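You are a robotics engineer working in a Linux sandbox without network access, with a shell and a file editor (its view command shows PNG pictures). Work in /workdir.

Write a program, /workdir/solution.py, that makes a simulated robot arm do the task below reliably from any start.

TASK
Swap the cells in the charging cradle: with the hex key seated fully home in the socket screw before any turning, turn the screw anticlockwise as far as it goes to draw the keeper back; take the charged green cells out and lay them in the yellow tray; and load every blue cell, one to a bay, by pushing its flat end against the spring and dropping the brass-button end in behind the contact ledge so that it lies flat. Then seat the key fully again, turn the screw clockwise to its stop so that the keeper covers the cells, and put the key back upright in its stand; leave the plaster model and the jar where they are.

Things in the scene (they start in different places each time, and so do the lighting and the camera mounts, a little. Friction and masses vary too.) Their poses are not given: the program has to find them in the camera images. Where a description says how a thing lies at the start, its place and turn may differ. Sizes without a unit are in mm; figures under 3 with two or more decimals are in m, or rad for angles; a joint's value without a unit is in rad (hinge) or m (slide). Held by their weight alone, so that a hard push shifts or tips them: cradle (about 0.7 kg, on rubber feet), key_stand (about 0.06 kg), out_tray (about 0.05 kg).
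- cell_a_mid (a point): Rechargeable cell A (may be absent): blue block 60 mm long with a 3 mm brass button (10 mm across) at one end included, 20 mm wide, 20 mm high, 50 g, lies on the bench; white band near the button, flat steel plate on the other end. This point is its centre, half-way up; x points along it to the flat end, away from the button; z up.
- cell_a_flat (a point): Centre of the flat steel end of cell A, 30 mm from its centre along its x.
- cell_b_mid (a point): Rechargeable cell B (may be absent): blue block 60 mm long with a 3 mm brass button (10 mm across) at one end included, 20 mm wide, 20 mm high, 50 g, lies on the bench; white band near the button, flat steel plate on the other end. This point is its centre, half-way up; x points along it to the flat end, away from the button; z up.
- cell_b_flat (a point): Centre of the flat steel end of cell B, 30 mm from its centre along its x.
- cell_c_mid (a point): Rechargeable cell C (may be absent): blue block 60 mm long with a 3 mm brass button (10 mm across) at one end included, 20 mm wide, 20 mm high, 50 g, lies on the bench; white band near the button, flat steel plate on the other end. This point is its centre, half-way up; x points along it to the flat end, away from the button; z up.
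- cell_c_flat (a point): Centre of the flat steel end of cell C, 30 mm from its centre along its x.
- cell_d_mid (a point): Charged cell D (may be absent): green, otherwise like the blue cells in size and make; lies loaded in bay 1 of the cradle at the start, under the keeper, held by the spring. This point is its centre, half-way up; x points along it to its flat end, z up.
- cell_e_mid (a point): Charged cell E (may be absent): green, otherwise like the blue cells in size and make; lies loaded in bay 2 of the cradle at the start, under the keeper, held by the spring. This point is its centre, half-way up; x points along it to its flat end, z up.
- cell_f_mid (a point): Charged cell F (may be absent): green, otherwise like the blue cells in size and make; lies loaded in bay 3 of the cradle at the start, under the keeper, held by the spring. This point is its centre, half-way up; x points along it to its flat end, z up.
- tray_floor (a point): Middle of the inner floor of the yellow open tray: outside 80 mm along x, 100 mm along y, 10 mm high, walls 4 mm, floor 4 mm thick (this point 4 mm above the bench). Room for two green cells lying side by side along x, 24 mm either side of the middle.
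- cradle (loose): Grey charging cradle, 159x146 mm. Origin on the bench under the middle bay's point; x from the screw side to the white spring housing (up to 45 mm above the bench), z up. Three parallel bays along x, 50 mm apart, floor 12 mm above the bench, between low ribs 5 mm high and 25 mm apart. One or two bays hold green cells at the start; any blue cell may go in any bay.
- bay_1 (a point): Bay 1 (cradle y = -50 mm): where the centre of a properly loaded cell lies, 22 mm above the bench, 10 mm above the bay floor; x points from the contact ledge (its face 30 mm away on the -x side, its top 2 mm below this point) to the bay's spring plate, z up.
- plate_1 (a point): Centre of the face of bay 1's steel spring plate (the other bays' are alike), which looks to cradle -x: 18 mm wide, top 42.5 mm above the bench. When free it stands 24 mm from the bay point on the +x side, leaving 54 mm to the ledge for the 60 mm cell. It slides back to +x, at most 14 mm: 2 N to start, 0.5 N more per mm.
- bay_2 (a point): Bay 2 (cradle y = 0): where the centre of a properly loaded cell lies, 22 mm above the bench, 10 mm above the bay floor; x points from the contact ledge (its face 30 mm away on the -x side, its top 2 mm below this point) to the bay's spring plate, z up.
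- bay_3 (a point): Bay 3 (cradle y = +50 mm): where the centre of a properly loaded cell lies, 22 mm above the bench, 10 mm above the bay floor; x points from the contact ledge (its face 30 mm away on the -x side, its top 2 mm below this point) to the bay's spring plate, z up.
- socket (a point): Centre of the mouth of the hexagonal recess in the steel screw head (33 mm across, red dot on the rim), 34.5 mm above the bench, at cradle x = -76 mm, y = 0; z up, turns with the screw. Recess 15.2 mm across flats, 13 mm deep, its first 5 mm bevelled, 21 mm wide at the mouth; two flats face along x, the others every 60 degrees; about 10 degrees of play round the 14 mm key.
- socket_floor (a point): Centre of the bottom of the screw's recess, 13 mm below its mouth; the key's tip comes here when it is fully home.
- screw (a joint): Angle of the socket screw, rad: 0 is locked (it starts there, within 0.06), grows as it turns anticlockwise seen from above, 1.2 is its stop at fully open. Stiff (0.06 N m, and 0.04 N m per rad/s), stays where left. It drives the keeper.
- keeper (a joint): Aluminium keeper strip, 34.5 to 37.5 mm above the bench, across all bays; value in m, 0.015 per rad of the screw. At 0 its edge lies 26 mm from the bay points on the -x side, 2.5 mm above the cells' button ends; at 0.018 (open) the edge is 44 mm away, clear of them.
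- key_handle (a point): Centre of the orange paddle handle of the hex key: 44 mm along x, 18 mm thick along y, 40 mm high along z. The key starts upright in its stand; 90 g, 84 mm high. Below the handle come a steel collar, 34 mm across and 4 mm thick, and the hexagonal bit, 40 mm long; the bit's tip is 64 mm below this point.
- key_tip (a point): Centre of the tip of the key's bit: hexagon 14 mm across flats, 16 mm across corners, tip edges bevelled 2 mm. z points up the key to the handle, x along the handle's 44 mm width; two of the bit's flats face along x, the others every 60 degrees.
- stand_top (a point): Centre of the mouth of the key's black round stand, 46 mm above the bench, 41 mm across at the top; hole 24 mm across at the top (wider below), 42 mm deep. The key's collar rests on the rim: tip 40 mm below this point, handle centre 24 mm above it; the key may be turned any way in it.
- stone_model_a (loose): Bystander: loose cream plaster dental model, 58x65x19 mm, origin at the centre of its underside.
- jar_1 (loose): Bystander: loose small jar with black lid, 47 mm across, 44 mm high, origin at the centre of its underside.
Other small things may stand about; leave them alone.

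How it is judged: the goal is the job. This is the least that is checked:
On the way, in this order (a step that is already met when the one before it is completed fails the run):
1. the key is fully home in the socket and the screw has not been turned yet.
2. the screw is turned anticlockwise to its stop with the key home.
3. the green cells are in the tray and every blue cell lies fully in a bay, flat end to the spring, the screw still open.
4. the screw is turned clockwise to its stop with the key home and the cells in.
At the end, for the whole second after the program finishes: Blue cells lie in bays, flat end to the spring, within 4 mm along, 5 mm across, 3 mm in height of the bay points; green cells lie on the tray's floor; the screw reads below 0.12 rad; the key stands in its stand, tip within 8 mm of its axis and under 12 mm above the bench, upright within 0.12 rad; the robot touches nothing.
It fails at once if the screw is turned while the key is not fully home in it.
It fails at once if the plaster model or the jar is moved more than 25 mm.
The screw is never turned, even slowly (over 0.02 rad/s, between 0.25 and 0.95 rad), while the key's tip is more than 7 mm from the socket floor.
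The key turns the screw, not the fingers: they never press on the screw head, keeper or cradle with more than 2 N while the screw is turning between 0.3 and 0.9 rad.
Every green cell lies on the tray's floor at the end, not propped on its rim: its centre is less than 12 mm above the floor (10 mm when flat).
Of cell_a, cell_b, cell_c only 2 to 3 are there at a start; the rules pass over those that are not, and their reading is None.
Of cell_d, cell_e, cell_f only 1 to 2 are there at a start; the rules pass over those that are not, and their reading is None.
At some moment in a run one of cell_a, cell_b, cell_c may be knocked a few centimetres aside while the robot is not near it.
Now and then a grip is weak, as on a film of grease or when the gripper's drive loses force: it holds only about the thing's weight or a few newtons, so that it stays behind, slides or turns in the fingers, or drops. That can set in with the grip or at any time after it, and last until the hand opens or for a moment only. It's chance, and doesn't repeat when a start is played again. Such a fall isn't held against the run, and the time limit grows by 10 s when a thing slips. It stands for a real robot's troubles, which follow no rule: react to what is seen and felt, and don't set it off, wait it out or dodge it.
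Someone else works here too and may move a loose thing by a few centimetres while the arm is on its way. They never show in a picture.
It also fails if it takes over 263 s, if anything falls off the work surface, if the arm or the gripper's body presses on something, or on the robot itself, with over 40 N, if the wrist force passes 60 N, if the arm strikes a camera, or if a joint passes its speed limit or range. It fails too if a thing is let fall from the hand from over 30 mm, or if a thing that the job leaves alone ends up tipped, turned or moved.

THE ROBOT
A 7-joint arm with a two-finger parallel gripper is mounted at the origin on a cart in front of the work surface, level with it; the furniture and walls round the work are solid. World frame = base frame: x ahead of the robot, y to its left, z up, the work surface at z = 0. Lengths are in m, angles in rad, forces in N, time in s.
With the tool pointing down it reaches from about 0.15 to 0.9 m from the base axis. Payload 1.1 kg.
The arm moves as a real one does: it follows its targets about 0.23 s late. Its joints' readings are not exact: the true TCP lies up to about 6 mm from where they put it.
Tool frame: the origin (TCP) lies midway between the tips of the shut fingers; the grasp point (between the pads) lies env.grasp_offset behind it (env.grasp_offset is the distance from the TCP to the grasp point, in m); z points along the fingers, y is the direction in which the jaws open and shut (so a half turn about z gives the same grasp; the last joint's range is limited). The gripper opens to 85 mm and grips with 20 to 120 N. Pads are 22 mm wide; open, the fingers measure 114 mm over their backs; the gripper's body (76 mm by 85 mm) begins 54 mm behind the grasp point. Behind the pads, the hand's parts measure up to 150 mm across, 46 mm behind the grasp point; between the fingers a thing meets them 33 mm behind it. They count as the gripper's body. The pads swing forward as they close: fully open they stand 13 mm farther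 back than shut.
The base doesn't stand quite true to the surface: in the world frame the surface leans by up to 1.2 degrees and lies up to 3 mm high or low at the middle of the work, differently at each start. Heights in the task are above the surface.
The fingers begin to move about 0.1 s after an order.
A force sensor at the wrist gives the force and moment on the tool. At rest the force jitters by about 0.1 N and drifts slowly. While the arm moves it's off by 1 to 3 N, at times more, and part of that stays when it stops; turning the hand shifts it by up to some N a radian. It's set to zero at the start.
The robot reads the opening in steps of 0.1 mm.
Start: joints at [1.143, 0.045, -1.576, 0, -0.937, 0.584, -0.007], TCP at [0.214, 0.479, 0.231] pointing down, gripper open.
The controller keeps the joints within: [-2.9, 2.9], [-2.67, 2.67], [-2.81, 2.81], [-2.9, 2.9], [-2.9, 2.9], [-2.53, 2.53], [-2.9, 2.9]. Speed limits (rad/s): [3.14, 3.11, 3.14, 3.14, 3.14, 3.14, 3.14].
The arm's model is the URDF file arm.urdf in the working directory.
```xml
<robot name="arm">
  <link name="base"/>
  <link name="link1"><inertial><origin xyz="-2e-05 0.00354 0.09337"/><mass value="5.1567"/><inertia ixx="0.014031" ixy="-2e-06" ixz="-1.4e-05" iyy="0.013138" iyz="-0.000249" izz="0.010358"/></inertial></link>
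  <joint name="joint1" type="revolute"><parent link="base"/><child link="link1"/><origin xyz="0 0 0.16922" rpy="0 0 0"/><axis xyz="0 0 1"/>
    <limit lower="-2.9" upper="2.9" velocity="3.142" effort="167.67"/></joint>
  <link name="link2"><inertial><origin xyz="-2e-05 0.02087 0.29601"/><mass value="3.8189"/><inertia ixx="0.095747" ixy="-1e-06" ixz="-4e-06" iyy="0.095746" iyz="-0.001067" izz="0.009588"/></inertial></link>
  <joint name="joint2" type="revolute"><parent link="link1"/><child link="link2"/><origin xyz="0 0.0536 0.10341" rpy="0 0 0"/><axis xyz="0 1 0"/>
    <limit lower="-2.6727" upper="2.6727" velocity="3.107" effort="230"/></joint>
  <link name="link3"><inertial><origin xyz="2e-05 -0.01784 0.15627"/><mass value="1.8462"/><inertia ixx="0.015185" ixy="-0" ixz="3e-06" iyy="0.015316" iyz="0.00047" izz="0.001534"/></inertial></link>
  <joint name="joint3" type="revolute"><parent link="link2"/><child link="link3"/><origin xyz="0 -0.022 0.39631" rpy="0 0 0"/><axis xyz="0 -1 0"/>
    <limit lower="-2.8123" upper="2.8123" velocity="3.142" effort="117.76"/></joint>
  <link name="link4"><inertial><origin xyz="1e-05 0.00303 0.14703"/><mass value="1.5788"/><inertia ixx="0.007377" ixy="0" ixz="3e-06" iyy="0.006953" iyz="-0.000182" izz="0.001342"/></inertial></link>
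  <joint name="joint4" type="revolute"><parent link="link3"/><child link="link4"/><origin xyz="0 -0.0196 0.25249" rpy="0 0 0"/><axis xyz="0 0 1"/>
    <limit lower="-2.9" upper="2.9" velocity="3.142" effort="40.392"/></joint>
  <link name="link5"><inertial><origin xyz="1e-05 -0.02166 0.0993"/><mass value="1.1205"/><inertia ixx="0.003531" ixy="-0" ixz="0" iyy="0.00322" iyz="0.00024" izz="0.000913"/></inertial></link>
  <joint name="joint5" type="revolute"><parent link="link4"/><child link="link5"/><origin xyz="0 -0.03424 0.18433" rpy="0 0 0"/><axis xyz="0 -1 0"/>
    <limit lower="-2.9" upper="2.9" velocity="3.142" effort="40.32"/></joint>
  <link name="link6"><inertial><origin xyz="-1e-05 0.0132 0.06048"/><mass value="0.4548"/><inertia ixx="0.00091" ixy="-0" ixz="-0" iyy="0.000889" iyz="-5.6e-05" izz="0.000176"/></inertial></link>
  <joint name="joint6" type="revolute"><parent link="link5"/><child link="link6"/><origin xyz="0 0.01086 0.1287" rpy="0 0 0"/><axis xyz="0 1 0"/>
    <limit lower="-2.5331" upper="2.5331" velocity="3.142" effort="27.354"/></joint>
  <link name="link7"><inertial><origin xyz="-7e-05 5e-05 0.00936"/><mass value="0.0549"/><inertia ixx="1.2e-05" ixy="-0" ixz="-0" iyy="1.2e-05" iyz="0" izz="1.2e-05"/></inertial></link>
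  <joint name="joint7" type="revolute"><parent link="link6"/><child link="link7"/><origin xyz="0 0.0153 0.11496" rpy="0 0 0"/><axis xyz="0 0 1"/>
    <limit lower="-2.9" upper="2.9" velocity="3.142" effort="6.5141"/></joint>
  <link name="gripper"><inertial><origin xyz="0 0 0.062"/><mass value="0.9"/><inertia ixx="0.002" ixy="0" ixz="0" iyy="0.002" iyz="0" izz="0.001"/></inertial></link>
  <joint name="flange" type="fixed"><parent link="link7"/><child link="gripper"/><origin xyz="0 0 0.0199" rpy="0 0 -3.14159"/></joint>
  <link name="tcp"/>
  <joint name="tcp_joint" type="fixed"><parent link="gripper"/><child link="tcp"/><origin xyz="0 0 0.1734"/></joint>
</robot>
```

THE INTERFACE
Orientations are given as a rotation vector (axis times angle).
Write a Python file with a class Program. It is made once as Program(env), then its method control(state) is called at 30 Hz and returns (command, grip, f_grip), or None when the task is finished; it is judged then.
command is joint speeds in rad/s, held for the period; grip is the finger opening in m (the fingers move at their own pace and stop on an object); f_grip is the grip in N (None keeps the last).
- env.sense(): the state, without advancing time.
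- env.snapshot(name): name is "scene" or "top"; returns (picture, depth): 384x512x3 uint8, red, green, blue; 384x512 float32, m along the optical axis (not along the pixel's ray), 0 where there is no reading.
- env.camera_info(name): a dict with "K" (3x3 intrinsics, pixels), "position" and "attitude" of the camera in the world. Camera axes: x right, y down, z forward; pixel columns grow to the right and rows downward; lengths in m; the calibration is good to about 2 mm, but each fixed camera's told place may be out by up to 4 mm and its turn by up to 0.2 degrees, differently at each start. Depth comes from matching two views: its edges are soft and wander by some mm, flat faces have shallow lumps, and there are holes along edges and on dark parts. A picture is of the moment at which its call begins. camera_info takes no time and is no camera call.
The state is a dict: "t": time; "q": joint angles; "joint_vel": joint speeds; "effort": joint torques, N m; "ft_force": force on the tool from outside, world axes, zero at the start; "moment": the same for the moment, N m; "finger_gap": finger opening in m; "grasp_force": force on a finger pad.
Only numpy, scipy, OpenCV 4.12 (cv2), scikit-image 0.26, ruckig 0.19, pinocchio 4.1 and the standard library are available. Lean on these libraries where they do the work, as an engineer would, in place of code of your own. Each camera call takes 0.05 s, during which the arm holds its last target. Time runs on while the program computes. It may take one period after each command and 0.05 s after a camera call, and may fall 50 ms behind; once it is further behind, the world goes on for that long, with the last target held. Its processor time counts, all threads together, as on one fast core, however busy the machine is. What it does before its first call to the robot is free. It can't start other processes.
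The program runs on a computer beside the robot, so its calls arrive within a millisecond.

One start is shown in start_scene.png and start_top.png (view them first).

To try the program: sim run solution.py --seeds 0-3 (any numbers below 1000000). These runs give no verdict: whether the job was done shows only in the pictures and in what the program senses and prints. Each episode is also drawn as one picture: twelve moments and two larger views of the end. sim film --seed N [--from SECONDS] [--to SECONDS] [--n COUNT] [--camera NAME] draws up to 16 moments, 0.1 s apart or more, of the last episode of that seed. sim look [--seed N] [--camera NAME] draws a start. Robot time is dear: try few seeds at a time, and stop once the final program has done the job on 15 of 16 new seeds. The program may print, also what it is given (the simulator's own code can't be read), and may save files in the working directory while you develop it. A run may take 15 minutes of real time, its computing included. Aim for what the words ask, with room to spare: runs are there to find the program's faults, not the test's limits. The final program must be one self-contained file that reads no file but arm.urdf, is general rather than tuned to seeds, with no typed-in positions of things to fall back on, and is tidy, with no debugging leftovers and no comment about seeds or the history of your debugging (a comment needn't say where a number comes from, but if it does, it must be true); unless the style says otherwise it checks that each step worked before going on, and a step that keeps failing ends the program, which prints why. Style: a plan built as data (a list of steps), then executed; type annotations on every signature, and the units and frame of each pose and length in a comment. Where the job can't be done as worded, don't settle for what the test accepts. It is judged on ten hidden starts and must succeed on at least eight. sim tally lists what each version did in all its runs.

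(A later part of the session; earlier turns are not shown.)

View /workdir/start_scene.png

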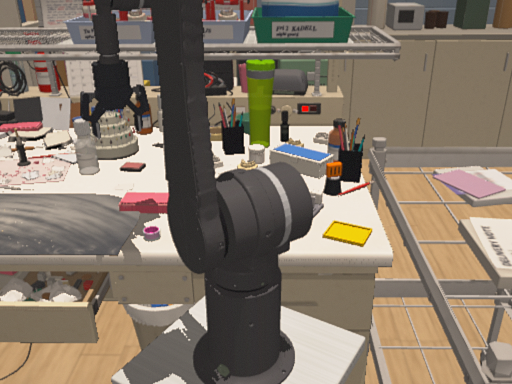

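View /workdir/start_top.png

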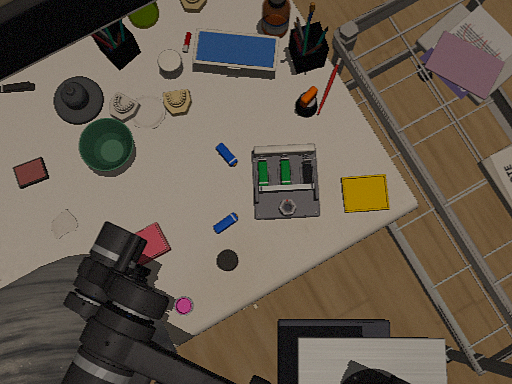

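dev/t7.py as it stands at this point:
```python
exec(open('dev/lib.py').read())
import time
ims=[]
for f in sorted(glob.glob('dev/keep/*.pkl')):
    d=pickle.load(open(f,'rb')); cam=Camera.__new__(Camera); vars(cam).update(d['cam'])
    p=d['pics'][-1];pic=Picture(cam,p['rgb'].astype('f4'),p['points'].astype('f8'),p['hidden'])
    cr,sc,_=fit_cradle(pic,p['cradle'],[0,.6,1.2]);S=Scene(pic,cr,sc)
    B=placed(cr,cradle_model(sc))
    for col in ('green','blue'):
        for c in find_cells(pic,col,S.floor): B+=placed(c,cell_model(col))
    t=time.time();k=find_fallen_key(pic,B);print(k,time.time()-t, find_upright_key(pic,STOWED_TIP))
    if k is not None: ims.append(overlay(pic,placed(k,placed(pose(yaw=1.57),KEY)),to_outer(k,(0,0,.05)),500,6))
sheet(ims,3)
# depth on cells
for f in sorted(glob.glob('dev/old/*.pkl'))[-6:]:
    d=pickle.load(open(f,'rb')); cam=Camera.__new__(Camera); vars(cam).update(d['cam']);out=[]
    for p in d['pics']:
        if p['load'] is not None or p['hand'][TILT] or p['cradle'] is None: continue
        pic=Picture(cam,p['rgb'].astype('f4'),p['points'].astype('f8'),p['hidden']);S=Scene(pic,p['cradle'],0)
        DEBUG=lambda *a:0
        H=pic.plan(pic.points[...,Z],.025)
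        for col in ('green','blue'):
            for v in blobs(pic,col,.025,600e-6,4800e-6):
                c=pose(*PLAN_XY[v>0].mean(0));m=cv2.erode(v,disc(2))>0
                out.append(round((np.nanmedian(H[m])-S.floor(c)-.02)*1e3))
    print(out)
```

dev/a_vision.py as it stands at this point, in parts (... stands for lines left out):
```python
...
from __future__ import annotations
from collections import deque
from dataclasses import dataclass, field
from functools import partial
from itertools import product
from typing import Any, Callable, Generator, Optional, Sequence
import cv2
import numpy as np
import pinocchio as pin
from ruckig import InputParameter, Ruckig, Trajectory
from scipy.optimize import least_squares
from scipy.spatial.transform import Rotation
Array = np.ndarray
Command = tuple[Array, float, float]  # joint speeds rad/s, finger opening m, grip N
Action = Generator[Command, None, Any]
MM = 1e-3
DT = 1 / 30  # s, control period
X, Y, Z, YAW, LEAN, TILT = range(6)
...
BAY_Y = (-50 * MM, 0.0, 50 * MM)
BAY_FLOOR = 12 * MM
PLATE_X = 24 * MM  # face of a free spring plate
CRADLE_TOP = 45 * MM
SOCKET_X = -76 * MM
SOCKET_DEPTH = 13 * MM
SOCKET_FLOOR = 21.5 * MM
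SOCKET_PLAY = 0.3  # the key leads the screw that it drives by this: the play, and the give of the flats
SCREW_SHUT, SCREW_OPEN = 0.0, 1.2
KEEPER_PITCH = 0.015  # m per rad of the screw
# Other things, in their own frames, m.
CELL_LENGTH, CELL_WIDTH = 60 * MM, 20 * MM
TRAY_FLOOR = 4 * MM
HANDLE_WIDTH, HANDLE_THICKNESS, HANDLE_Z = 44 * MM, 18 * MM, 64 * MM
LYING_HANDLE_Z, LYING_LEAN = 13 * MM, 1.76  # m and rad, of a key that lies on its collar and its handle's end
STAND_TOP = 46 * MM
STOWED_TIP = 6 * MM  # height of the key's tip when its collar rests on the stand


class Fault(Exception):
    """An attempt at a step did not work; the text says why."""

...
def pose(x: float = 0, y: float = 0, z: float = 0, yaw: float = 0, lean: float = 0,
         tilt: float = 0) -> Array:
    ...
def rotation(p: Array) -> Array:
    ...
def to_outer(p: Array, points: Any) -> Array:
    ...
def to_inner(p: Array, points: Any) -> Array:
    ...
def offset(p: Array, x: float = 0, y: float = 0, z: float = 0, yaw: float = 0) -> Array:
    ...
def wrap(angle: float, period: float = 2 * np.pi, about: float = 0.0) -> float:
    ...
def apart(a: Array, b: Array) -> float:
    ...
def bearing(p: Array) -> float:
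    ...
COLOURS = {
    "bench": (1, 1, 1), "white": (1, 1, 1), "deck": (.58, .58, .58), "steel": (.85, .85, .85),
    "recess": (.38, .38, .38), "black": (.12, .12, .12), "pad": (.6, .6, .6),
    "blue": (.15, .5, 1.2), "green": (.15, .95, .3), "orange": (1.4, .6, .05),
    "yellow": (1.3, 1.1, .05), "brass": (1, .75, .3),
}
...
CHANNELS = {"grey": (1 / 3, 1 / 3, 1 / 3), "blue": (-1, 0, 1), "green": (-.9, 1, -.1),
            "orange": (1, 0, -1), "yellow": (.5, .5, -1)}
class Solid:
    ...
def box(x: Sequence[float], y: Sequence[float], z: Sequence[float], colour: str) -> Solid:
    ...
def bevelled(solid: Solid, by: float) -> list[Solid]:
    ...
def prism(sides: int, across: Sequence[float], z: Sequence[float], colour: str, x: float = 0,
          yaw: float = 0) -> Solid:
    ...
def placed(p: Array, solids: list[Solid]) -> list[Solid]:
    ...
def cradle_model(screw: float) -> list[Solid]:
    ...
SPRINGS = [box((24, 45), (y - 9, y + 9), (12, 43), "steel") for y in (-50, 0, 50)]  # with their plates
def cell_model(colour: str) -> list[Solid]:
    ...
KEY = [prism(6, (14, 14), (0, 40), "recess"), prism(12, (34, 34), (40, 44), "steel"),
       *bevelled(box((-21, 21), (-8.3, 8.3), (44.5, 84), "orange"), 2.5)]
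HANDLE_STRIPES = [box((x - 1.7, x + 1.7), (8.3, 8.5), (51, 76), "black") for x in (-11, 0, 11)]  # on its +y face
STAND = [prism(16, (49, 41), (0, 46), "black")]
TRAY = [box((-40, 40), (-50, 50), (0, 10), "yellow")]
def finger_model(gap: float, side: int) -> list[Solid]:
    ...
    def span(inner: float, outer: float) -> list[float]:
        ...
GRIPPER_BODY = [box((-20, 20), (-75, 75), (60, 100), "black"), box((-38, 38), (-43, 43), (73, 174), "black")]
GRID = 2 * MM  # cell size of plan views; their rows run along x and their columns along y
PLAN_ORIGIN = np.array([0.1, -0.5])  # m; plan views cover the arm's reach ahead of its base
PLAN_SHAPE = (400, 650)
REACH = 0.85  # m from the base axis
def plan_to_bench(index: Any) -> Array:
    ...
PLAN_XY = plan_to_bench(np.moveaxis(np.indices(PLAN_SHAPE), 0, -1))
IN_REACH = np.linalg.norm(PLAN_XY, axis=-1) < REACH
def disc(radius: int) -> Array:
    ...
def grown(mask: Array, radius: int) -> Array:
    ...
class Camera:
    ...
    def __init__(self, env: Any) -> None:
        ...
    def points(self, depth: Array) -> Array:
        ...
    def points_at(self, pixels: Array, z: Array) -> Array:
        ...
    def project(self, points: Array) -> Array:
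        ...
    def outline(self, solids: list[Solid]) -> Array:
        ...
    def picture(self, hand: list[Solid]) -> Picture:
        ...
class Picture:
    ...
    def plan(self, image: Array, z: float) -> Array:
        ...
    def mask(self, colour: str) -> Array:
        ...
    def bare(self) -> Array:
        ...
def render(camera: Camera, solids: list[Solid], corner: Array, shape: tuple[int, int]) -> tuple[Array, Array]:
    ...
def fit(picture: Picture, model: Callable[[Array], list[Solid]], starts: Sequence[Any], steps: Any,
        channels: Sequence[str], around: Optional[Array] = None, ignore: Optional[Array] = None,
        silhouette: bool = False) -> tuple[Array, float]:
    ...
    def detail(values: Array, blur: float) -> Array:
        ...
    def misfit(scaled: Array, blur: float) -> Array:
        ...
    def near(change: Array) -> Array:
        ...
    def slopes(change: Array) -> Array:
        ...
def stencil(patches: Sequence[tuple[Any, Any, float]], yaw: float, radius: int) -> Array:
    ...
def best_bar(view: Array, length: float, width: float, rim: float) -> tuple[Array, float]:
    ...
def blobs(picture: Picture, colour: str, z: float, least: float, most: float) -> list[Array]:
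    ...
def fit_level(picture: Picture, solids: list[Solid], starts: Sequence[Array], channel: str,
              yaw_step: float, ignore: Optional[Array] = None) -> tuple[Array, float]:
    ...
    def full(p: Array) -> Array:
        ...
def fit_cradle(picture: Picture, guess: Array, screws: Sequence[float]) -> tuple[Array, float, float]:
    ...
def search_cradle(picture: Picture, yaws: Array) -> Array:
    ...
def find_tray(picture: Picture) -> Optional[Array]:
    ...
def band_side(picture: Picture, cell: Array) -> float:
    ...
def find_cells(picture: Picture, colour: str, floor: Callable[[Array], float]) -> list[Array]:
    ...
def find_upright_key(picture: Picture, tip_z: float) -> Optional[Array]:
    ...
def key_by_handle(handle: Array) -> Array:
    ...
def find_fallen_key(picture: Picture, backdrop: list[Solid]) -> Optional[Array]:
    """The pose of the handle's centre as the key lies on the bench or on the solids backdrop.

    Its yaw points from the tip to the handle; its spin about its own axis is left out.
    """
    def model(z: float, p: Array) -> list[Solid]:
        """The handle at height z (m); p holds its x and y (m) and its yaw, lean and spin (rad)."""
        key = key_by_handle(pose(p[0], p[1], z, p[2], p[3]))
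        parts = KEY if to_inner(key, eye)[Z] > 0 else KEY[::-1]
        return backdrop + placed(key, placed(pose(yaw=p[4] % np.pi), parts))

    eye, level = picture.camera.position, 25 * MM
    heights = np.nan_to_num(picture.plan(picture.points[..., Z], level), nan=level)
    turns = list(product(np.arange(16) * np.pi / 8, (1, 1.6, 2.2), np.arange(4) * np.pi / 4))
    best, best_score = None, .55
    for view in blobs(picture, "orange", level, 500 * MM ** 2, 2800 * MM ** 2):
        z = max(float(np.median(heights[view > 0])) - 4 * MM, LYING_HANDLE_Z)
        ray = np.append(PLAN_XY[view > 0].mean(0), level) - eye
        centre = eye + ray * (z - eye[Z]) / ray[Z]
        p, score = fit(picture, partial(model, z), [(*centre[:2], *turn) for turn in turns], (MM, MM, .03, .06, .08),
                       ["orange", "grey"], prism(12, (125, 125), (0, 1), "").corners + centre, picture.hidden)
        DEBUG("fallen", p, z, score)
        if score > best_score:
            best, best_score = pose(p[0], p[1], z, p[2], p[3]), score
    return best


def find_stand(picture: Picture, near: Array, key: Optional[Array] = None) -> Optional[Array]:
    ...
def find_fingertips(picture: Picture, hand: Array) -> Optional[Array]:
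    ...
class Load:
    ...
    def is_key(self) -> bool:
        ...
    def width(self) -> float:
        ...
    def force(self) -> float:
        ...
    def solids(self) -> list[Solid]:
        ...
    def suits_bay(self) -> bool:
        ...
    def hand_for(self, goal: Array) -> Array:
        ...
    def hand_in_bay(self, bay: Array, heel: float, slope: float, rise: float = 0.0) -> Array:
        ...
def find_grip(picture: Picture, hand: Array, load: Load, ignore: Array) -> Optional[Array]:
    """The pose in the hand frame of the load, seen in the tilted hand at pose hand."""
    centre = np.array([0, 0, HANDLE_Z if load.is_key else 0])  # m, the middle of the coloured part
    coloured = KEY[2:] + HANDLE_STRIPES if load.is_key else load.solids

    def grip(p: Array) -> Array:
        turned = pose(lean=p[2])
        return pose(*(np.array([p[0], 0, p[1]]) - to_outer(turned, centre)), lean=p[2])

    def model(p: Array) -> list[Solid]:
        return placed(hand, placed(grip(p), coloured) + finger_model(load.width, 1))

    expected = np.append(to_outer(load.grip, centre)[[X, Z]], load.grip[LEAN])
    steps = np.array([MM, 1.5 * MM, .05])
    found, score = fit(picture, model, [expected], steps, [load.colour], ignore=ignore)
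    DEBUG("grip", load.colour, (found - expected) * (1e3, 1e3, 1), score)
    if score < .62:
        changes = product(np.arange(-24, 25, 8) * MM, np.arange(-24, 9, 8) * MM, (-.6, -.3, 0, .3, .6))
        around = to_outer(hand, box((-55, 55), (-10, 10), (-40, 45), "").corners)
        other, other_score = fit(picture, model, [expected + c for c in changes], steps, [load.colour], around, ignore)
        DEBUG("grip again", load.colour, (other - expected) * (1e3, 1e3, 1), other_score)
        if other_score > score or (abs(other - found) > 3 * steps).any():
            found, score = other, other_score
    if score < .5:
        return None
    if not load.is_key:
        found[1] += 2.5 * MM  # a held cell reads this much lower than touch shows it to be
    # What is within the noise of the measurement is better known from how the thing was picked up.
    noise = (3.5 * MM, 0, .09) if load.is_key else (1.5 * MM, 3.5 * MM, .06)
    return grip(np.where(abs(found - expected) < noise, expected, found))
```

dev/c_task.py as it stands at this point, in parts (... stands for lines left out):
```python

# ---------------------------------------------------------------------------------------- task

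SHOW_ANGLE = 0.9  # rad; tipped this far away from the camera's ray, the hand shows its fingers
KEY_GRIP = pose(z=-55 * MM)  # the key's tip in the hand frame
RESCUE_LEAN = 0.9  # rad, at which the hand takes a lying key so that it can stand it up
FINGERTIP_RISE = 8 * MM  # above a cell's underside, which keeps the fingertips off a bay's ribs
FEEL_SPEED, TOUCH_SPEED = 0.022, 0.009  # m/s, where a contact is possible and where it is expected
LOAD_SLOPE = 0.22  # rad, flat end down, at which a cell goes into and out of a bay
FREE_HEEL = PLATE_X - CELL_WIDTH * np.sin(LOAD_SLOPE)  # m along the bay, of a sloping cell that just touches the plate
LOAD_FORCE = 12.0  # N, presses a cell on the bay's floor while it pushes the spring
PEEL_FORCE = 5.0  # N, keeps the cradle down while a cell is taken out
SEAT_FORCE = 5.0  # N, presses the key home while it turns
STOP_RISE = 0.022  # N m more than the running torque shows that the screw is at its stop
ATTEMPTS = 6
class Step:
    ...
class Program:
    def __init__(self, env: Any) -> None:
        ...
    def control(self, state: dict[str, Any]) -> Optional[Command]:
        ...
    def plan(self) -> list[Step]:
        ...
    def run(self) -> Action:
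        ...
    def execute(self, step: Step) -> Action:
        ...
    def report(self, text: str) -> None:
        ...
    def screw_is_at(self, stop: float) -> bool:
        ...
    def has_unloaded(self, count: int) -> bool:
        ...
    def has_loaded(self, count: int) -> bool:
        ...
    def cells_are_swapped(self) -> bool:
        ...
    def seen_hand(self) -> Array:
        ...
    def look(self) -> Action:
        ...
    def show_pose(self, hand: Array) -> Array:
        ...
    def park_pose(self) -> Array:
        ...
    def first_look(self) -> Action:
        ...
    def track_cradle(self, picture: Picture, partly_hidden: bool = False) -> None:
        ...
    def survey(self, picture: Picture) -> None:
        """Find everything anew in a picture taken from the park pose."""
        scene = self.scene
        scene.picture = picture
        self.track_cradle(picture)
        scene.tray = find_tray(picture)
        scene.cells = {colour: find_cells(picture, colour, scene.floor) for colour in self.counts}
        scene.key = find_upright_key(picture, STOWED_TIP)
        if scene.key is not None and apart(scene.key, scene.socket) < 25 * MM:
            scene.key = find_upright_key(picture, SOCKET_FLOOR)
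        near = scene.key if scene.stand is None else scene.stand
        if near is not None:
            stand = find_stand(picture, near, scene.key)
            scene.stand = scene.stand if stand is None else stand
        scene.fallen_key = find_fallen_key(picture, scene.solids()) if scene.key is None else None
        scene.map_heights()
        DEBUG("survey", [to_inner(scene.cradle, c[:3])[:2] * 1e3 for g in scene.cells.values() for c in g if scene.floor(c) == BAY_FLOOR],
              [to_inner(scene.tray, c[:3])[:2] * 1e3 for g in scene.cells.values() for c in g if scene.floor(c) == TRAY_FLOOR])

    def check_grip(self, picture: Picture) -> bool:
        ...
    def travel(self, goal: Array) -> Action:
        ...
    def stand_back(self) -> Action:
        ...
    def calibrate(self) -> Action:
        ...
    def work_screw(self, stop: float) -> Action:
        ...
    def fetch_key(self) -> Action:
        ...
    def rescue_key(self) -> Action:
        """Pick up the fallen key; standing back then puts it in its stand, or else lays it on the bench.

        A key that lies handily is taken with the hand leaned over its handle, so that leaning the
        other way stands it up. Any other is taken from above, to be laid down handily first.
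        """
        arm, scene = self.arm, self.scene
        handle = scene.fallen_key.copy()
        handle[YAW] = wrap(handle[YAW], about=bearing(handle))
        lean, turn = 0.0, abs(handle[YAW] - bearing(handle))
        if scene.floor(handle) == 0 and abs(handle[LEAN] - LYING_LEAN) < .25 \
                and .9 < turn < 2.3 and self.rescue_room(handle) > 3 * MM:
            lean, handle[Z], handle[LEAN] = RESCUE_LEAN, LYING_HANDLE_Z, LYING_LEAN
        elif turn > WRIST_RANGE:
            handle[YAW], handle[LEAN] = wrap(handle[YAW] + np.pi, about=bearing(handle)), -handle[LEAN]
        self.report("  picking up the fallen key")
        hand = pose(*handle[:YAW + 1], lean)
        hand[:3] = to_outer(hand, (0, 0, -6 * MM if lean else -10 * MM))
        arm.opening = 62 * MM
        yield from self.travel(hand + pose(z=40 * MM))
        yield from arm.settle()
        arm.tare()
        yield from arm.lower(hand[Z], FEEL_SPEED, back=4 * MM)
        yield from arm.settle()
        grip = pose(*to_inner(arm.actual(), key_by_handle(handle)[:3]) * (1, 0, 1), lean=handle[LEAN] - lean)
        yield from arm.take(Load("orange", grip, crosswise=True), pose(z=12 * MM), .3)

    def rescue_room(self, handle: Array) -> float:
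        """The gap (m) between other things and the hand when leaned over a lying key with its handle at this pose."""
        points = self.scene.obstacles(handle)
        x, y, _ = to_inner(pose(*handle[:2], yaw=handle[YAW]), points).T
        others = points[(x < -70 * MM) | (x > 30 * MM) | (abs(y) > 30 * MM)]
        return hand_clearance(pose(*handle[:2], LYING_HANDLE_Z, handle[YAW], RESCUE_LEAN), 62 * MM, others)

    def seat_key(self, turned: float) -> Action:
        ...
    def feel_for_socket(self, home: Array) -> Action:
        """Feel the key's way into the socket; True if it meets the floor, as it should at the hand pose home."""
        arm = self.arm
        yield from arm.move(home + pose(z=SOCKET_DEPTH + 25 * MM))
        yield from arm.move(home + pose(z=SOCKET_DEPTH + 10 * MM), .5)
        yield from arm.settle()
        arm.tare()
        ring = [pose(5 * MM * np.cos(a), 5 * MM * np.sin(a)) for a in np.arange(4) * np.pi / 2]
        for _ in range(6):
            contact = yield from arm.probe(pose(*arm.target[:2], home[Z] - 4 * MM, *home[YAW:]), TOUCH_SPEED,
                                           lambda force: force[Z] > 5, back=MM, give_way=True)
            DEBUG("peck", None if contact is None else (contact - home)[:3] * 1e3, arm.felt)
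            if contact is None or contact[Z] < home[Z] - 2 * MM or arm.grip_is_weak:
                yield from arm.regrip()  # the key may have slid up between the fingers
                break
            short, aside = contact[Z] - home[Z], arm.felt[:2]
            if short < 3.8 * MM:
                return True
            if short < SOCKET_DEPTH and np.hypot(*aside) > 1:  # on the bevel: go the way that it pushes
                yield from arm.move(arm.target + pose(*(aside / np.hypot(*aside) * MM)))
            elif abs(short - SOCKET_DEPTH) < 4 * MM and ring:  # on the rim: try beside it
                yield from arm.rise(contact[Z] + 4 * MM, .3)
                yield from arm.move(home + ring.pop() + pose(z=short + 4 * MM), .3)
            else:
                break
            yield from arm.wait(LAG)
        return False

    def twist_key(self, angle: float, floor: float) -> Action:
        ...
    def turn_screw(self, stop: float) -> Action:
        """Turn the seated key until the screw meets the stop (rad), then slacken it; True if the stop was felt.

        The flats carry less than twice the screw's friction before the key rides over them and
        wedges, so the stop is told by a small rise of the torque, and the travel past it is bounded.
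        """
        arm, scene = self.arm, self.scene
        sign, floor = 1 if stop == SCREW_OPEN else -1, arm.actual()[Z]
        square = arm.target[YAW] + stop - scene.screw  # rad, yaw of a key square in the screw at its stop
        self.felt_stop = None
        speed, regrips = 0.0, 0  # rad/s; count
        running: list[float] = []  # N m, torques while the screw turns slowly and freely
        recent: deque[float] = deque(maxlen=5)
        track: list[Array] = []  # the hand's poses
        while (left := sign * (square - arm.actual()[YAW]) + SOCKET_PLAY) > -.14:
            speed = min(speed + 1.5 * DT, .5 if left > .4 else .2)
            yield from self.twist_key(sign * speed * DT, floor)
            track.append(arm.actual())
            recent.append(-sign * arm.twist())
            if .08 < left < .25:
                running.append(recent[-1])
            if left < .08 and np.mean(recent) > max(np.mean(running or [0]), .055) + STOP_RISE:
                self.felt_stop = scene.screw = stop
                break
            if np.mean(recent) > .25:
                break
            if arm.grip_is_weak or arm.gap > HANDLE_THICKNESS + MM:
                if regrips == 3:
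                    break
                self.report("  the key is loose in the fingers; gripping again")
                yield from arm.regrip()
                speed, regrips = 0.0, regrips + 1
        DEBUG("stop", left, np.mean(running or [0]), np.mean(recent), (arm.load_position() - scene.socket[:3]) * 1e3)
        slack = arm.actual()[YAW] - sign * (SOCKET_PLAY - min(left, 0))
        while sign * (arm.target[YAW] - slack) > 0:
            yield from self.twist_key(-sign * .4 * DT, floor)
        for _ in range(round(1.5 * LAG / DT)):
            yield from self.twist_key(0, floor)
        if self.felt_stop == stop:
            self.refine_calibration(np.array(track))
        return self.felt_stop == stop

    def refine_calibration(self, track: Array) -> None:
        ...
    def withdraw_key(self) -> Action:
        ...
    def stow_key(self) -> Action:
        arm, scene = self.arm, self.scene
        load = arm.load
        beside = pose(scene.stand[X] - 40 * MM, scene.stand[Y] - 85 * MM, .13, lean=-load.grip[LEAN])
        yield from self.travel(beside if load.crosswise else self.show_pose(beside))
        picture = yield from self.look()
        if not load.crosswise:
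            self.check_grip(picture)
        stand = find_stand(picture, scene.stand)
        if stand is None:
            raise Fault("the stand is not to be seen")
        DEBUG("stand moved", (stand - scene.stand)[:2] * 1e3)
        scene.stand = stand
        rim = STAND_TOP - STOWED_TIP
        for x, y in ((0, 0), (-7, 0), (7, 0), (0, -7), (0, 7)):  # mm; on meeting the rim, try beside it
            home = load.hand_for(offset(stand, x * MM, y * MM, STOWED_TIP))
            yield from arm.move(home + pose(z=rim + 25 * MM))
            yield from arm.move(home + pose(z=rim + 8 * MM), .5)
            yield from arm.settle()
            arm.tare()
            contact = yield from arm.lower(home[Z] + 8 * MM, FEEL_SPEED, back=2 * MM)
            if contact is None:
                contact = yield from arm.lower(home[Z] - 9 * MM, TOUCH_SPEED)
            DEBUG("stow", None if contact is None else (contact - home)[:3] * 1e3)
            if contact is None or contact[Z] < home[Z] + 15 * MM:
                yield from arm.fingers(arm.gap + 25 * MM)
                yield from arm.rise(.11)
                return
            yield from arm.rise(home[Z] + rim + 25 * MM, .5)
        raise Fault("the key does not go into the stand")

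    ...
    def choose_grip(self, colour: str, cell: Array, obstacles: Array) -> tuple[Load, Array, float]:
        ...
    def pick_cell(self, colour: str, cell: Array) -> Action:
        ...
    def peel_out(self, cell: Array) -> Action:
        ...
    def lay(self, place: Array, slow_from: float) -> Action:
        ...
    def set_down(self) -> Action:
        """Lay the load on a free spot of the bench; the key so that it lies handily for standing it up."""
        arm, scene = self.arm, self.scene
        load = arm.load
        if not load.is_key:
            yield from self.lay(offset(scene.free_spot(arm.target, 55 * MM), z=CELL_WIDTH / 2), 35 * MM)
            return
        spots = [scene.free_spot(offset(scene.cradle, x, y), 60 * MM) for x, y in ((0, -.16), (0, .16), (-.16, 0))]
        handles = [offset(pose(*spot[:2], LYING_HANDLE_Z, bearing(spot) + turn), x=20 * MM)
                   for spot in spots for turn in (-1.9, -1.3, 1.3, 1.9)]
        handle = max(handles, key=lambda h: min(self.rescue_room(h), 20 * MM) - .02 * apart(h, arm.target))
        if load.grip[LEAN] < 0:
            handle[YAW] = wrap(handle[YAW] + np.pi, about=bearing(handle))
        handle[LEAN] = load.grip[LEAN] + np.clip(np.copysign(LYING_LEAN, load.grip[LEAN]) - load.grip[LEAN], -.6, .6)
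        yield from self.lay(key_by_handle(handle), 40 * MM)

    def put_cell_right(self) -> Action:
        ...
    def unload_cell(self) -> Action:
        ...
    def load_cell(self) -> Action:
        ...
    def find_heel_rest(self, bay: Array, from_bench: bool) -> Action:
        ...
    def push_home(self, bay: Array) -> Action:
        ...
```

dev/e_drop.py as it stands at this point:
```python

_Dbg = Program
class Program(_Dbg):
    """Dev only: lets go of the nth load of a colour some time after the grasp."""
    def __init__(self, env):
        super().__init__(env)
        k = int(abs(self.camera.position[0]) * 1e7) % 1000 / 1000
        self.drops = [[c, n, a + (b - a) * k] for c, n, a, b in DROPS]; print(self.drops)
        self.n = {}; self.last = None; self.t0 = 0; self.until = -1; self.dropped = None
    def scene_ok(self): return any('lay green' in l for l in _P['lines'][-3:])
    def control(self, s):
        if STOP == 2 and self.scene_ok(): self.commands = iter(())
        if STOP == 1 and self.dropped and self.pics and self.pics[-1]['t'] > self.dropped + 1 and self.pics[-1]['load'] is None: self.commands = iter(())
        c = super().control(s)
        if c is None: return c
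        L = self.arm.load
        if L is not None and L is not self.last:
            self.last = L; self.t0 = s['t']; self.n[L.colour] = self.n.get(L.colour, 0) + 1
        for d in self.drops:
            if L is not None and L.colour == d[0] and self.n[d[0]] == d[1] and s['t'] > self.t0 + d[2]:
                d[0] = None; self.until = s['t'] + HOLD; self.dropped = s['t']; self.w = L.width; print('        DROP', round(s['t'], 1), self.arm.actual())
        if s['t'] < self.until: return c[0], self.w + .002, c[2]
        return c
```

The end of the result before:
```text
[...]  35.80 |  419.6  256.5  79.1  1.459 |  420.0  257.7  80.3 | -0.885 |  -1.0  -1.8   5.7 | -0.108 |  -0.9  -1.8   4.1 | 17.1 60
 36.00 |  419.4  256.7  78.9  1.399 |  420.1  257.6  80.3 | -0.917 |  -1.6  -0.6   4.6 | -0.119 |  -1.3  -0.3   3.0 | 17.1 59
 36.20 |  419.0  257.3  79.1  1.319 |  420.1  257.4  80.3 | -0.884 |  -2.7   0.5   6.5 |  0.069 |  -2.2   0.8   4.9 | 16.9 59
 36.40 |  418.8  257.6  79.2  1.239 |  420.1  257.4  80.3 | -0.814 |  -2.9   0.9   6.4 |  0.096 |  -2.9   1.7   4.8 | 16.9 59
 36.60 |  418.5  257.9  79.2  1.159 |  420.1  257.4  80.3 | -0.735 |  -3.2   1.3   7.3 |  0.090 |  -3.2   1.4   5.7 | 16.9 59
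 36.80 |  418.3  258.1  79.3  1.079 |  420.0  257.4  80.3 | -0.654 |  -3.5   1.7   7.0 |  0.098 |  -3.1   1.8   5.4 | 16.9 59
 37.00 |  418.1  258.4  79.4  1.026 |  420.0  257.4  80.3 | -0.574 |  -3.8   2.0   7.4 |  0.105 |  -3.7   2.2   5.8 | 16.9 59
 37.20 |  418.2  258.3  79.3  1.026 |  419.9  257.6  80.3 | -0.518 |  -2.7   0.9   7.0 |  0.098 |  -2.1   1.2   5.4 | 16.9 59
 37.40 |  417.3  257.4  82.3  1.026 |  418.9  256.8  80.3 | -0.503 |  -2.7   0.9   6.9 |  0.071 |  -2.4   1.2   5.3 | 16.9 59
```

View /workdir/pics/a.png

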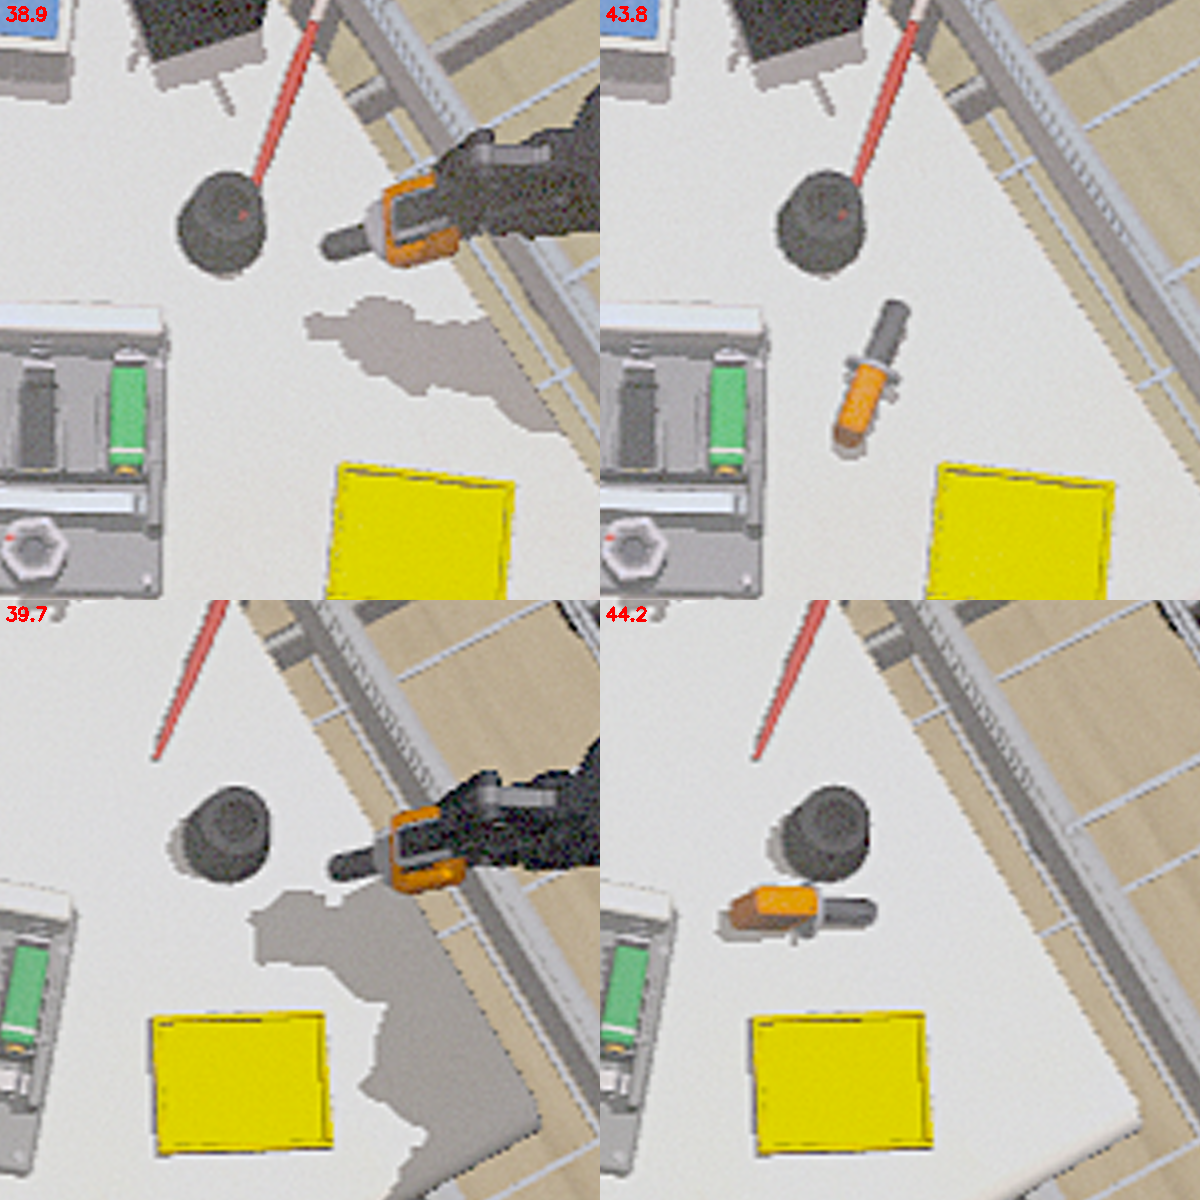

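```bash
cd /workdir && python dev/t7.py 2>&1 | grep -E "fallen|^\[0" ; python - <<'E'
exec(open('dev/ed.py').read())
edit('dev/a_vision.py',[
("LYING_HANDLE_Z, LYING_LEAN = 13 * MM, 1.76  # m and rad, of a key that lies on its collar and its handle's end\n",
 "# Height (m) of the handle's centre and lean (rad) of a key on the bench, on its handle's face and on its edge.\nFLAT_KEY, EDGEWISE_KEY = (13 * MM, 1.76), (28 * MM, 1.24)\n"),
("- 4 * MM, LYING_HANDLE_Z)","- 4 * MM, FLAT_KEY[0])"),
(("    noise = (3.5","return grip(np.where"),"""    noise = (3.5 * MM, 5 * MM, .09) if load.is_key else (1.5 * MM, 3.5 * MM, .06)
    trust = (0, .5 if load.is_key else 0, 0)
    """),
("return grip(np.where(abs(found - expected) < noise, expected, found))","return grip(expected + (found - expected) * np.where(abs(found - expected) < noise, trust, 1))"),
("is better known from how the thing was picked up.","is known as well or better from how the thing was picked up."),
])
edit('dev/c_task.py',[
("RESCUE_LEAN = 0.9  # rad, at which the hand takes a lying key so that it can stand it up\n",""),
(("        scene.key = find_upright_key(picture, STOWED_TIP)","        scene.fallen_key ="),'''        key = find_upright_key(picture, STOWED_TIP)
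        if key is not None and apart(key, scene.socket) < 25 * MM:
            key = find_upright_key(picture, SOCKET_FLOOR)
        near = key if scene.stand is None else scene.stand
        if near is not None and (stand := find_stand(picture, near, key)) is not None:
            scene.stand = stand
        # From above, a key that lies on its edge looks upright too; it can stand in two places only.
        stands = key is not None and any(p is not None and apart(key, p) < 8 * MM for p in (scene.stand, scene.socket))
        scene.key = key if stands else None
'''),
(("        lean, turn = 0.0, abs(handle","        elif turn > WRIST_RANGE"),'''        lean, turn = 0.0, abs(handle[YAW] - bearing(handle))
        z, rest = min(FLAT_KEY, EDGEWISE_KEY, key=lambda lying: abs(lying[1] - handle[LEAN]))
        lying = pose(*handle[:2], z, handle[YAW], rest)
        if scene.floor(handle) == 0 and abs(handle[LEAN] - rest) < .2 and .9 < turn < 2.3 \\
                and self.rescue_room(lying) > 3 * MM:
            handle, lean = lying, rest / 2
'''),
("hand_clearance(pose(*handle[:2], LYING_HANDLE_Z, handle[YAW], RESCUE_LEAN), 62 * MM, others)","hand_clearance(pose(*handle[:LEAN], handle[LEAN] / 2), 62 * MM, others)"),
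("""        handles = [offset(pose(*spot[:2], LYING_HANDLE_Z, bearing(spot) + turn), x=20 * MM)
""","""        z, rest = FLAT_KEY if arm.gap > HANDLE_THICKNESS + 5 * MM else EDGEWISE_KEY
        handles = [offset(pose(*spot[:2], z, bearing(spot) + turn), x=20 * MM) + pose(lean=rest)
"""),
("np.copysign(LYING_LEAN, load","np.copysign(rest, load"),
("short < 3.8 * MM:","short < 4.4 * MM:"),
("""        beside = pose(scene.stand[X] - 40 * MM, scene.stand[Y] - 85 * MM, .13, lean=-load.grip[LEAN])
        yield from self.travel(beside if load.crosswise else self.show_pose(beside))
""","""        view = pose(*scene.socket[:2], .13, lean=-load.grip[LEAN])
        yield from self.travel(view if load.crosswise else self.show_pose(view))
"""),
("""            yield from arm.move(home + pose(z=rim + 25 * MM))
            yield from arm.move(home + pose(z=rim + 8 * MM), .5)
""","""            yield from self.travel(home + pose(z=rim + 8 * MM))
"""),
("""            track.append(arm.actual())
""","""            track.append(arm.actual())
            floor = max(min(floor, track[-1][Z]), lowest)  # follow the key if it finds more depth
"""),
("        square = arm.target[YAW]","        lowest = floor - 6 * MM\n        square = arm.target[YAW]"),
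("""        while sign * (arm.target[YAW] - slack) > 0:
            yield from self.twist_key(-sign * .4 * DT, floor)
""","""        while sign * (arm.target[YAW] - slack) > 0:
            yield from self.twist_key(-sign * .4 * DT, floor)
            if sign * arm.twist() > .05:  # the key is wedged, and would turn the screw back
                yield from self.twist_key(arm.actual()[YAW] - arm.target[YAW], floor)
                break
"""),
])
edit('dev/e_drop.py',[("        if s['t'] < self.until: return","        if c[1] > self.w + .006: self.until = -1\n        if s['t'] < self.until: return"),("self.until = -1; self.dropped","self.w = 1; self.until = -1; self.dropped")])
E
python dev/t7.py 2>&1 | grep -E "fallen|^\[0"
```

```text
     fallen [0.4467 0.212  4.6225 2.2853 1.5744] 0.0212 0.76
[0.4467 0.212  0.0212 4.6225 2.2853 0.    ] 1.1508402824401855 None
     fallen [0.4966 0.1613 3.7114 1.6125 0.5464] 0.0375 0.7992
[0.4966 0.1613 0.0375 3.7114 1.6125 0.    ] 1.0385477542877197 None
     fallen [0.5312 0.1087 2.7512 1.5456 0.0749] 0.0227 0.6538
[0.5312 0.1087 0.0227 2.7512 1.5456 0.    ] 1.0161833763122559 [0.5195 0.1149 0.006  2.7518 0.     0.    ]
     fallen [0.5607 0.1071 1.5514 1.1428 0.5235] 0.0298 0.239
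     fallen [0.4467 0.212  4.6225 2.2853 1.5744] 0.0212 0.76
[0.4467 0.212  0.0212 4.6225 2.2853 0.    ] 1.161975622177124 None
     fallen [0.4966 0.1613 3.7114 1.6125 0.5464] 0.0375 0.7992
[0.4966 0.1613 0.0375 3.7114 1.6125 0.    ] 1.1073791980743408 None
     fallen [0.5312 0.1087 2.7512 1.5456 0.0749] 0.0227 0.6538
[0.5312 0.1087 0.0227 2.7512 1.5456 0.    ] 1.0774774551391602 [0.5195 0.1149 0.006  2.7518 0.     0.    ]
     fallen [0.5607 0.1071 1.5514 1.1428 0.5235] 0.0298 0.239
```

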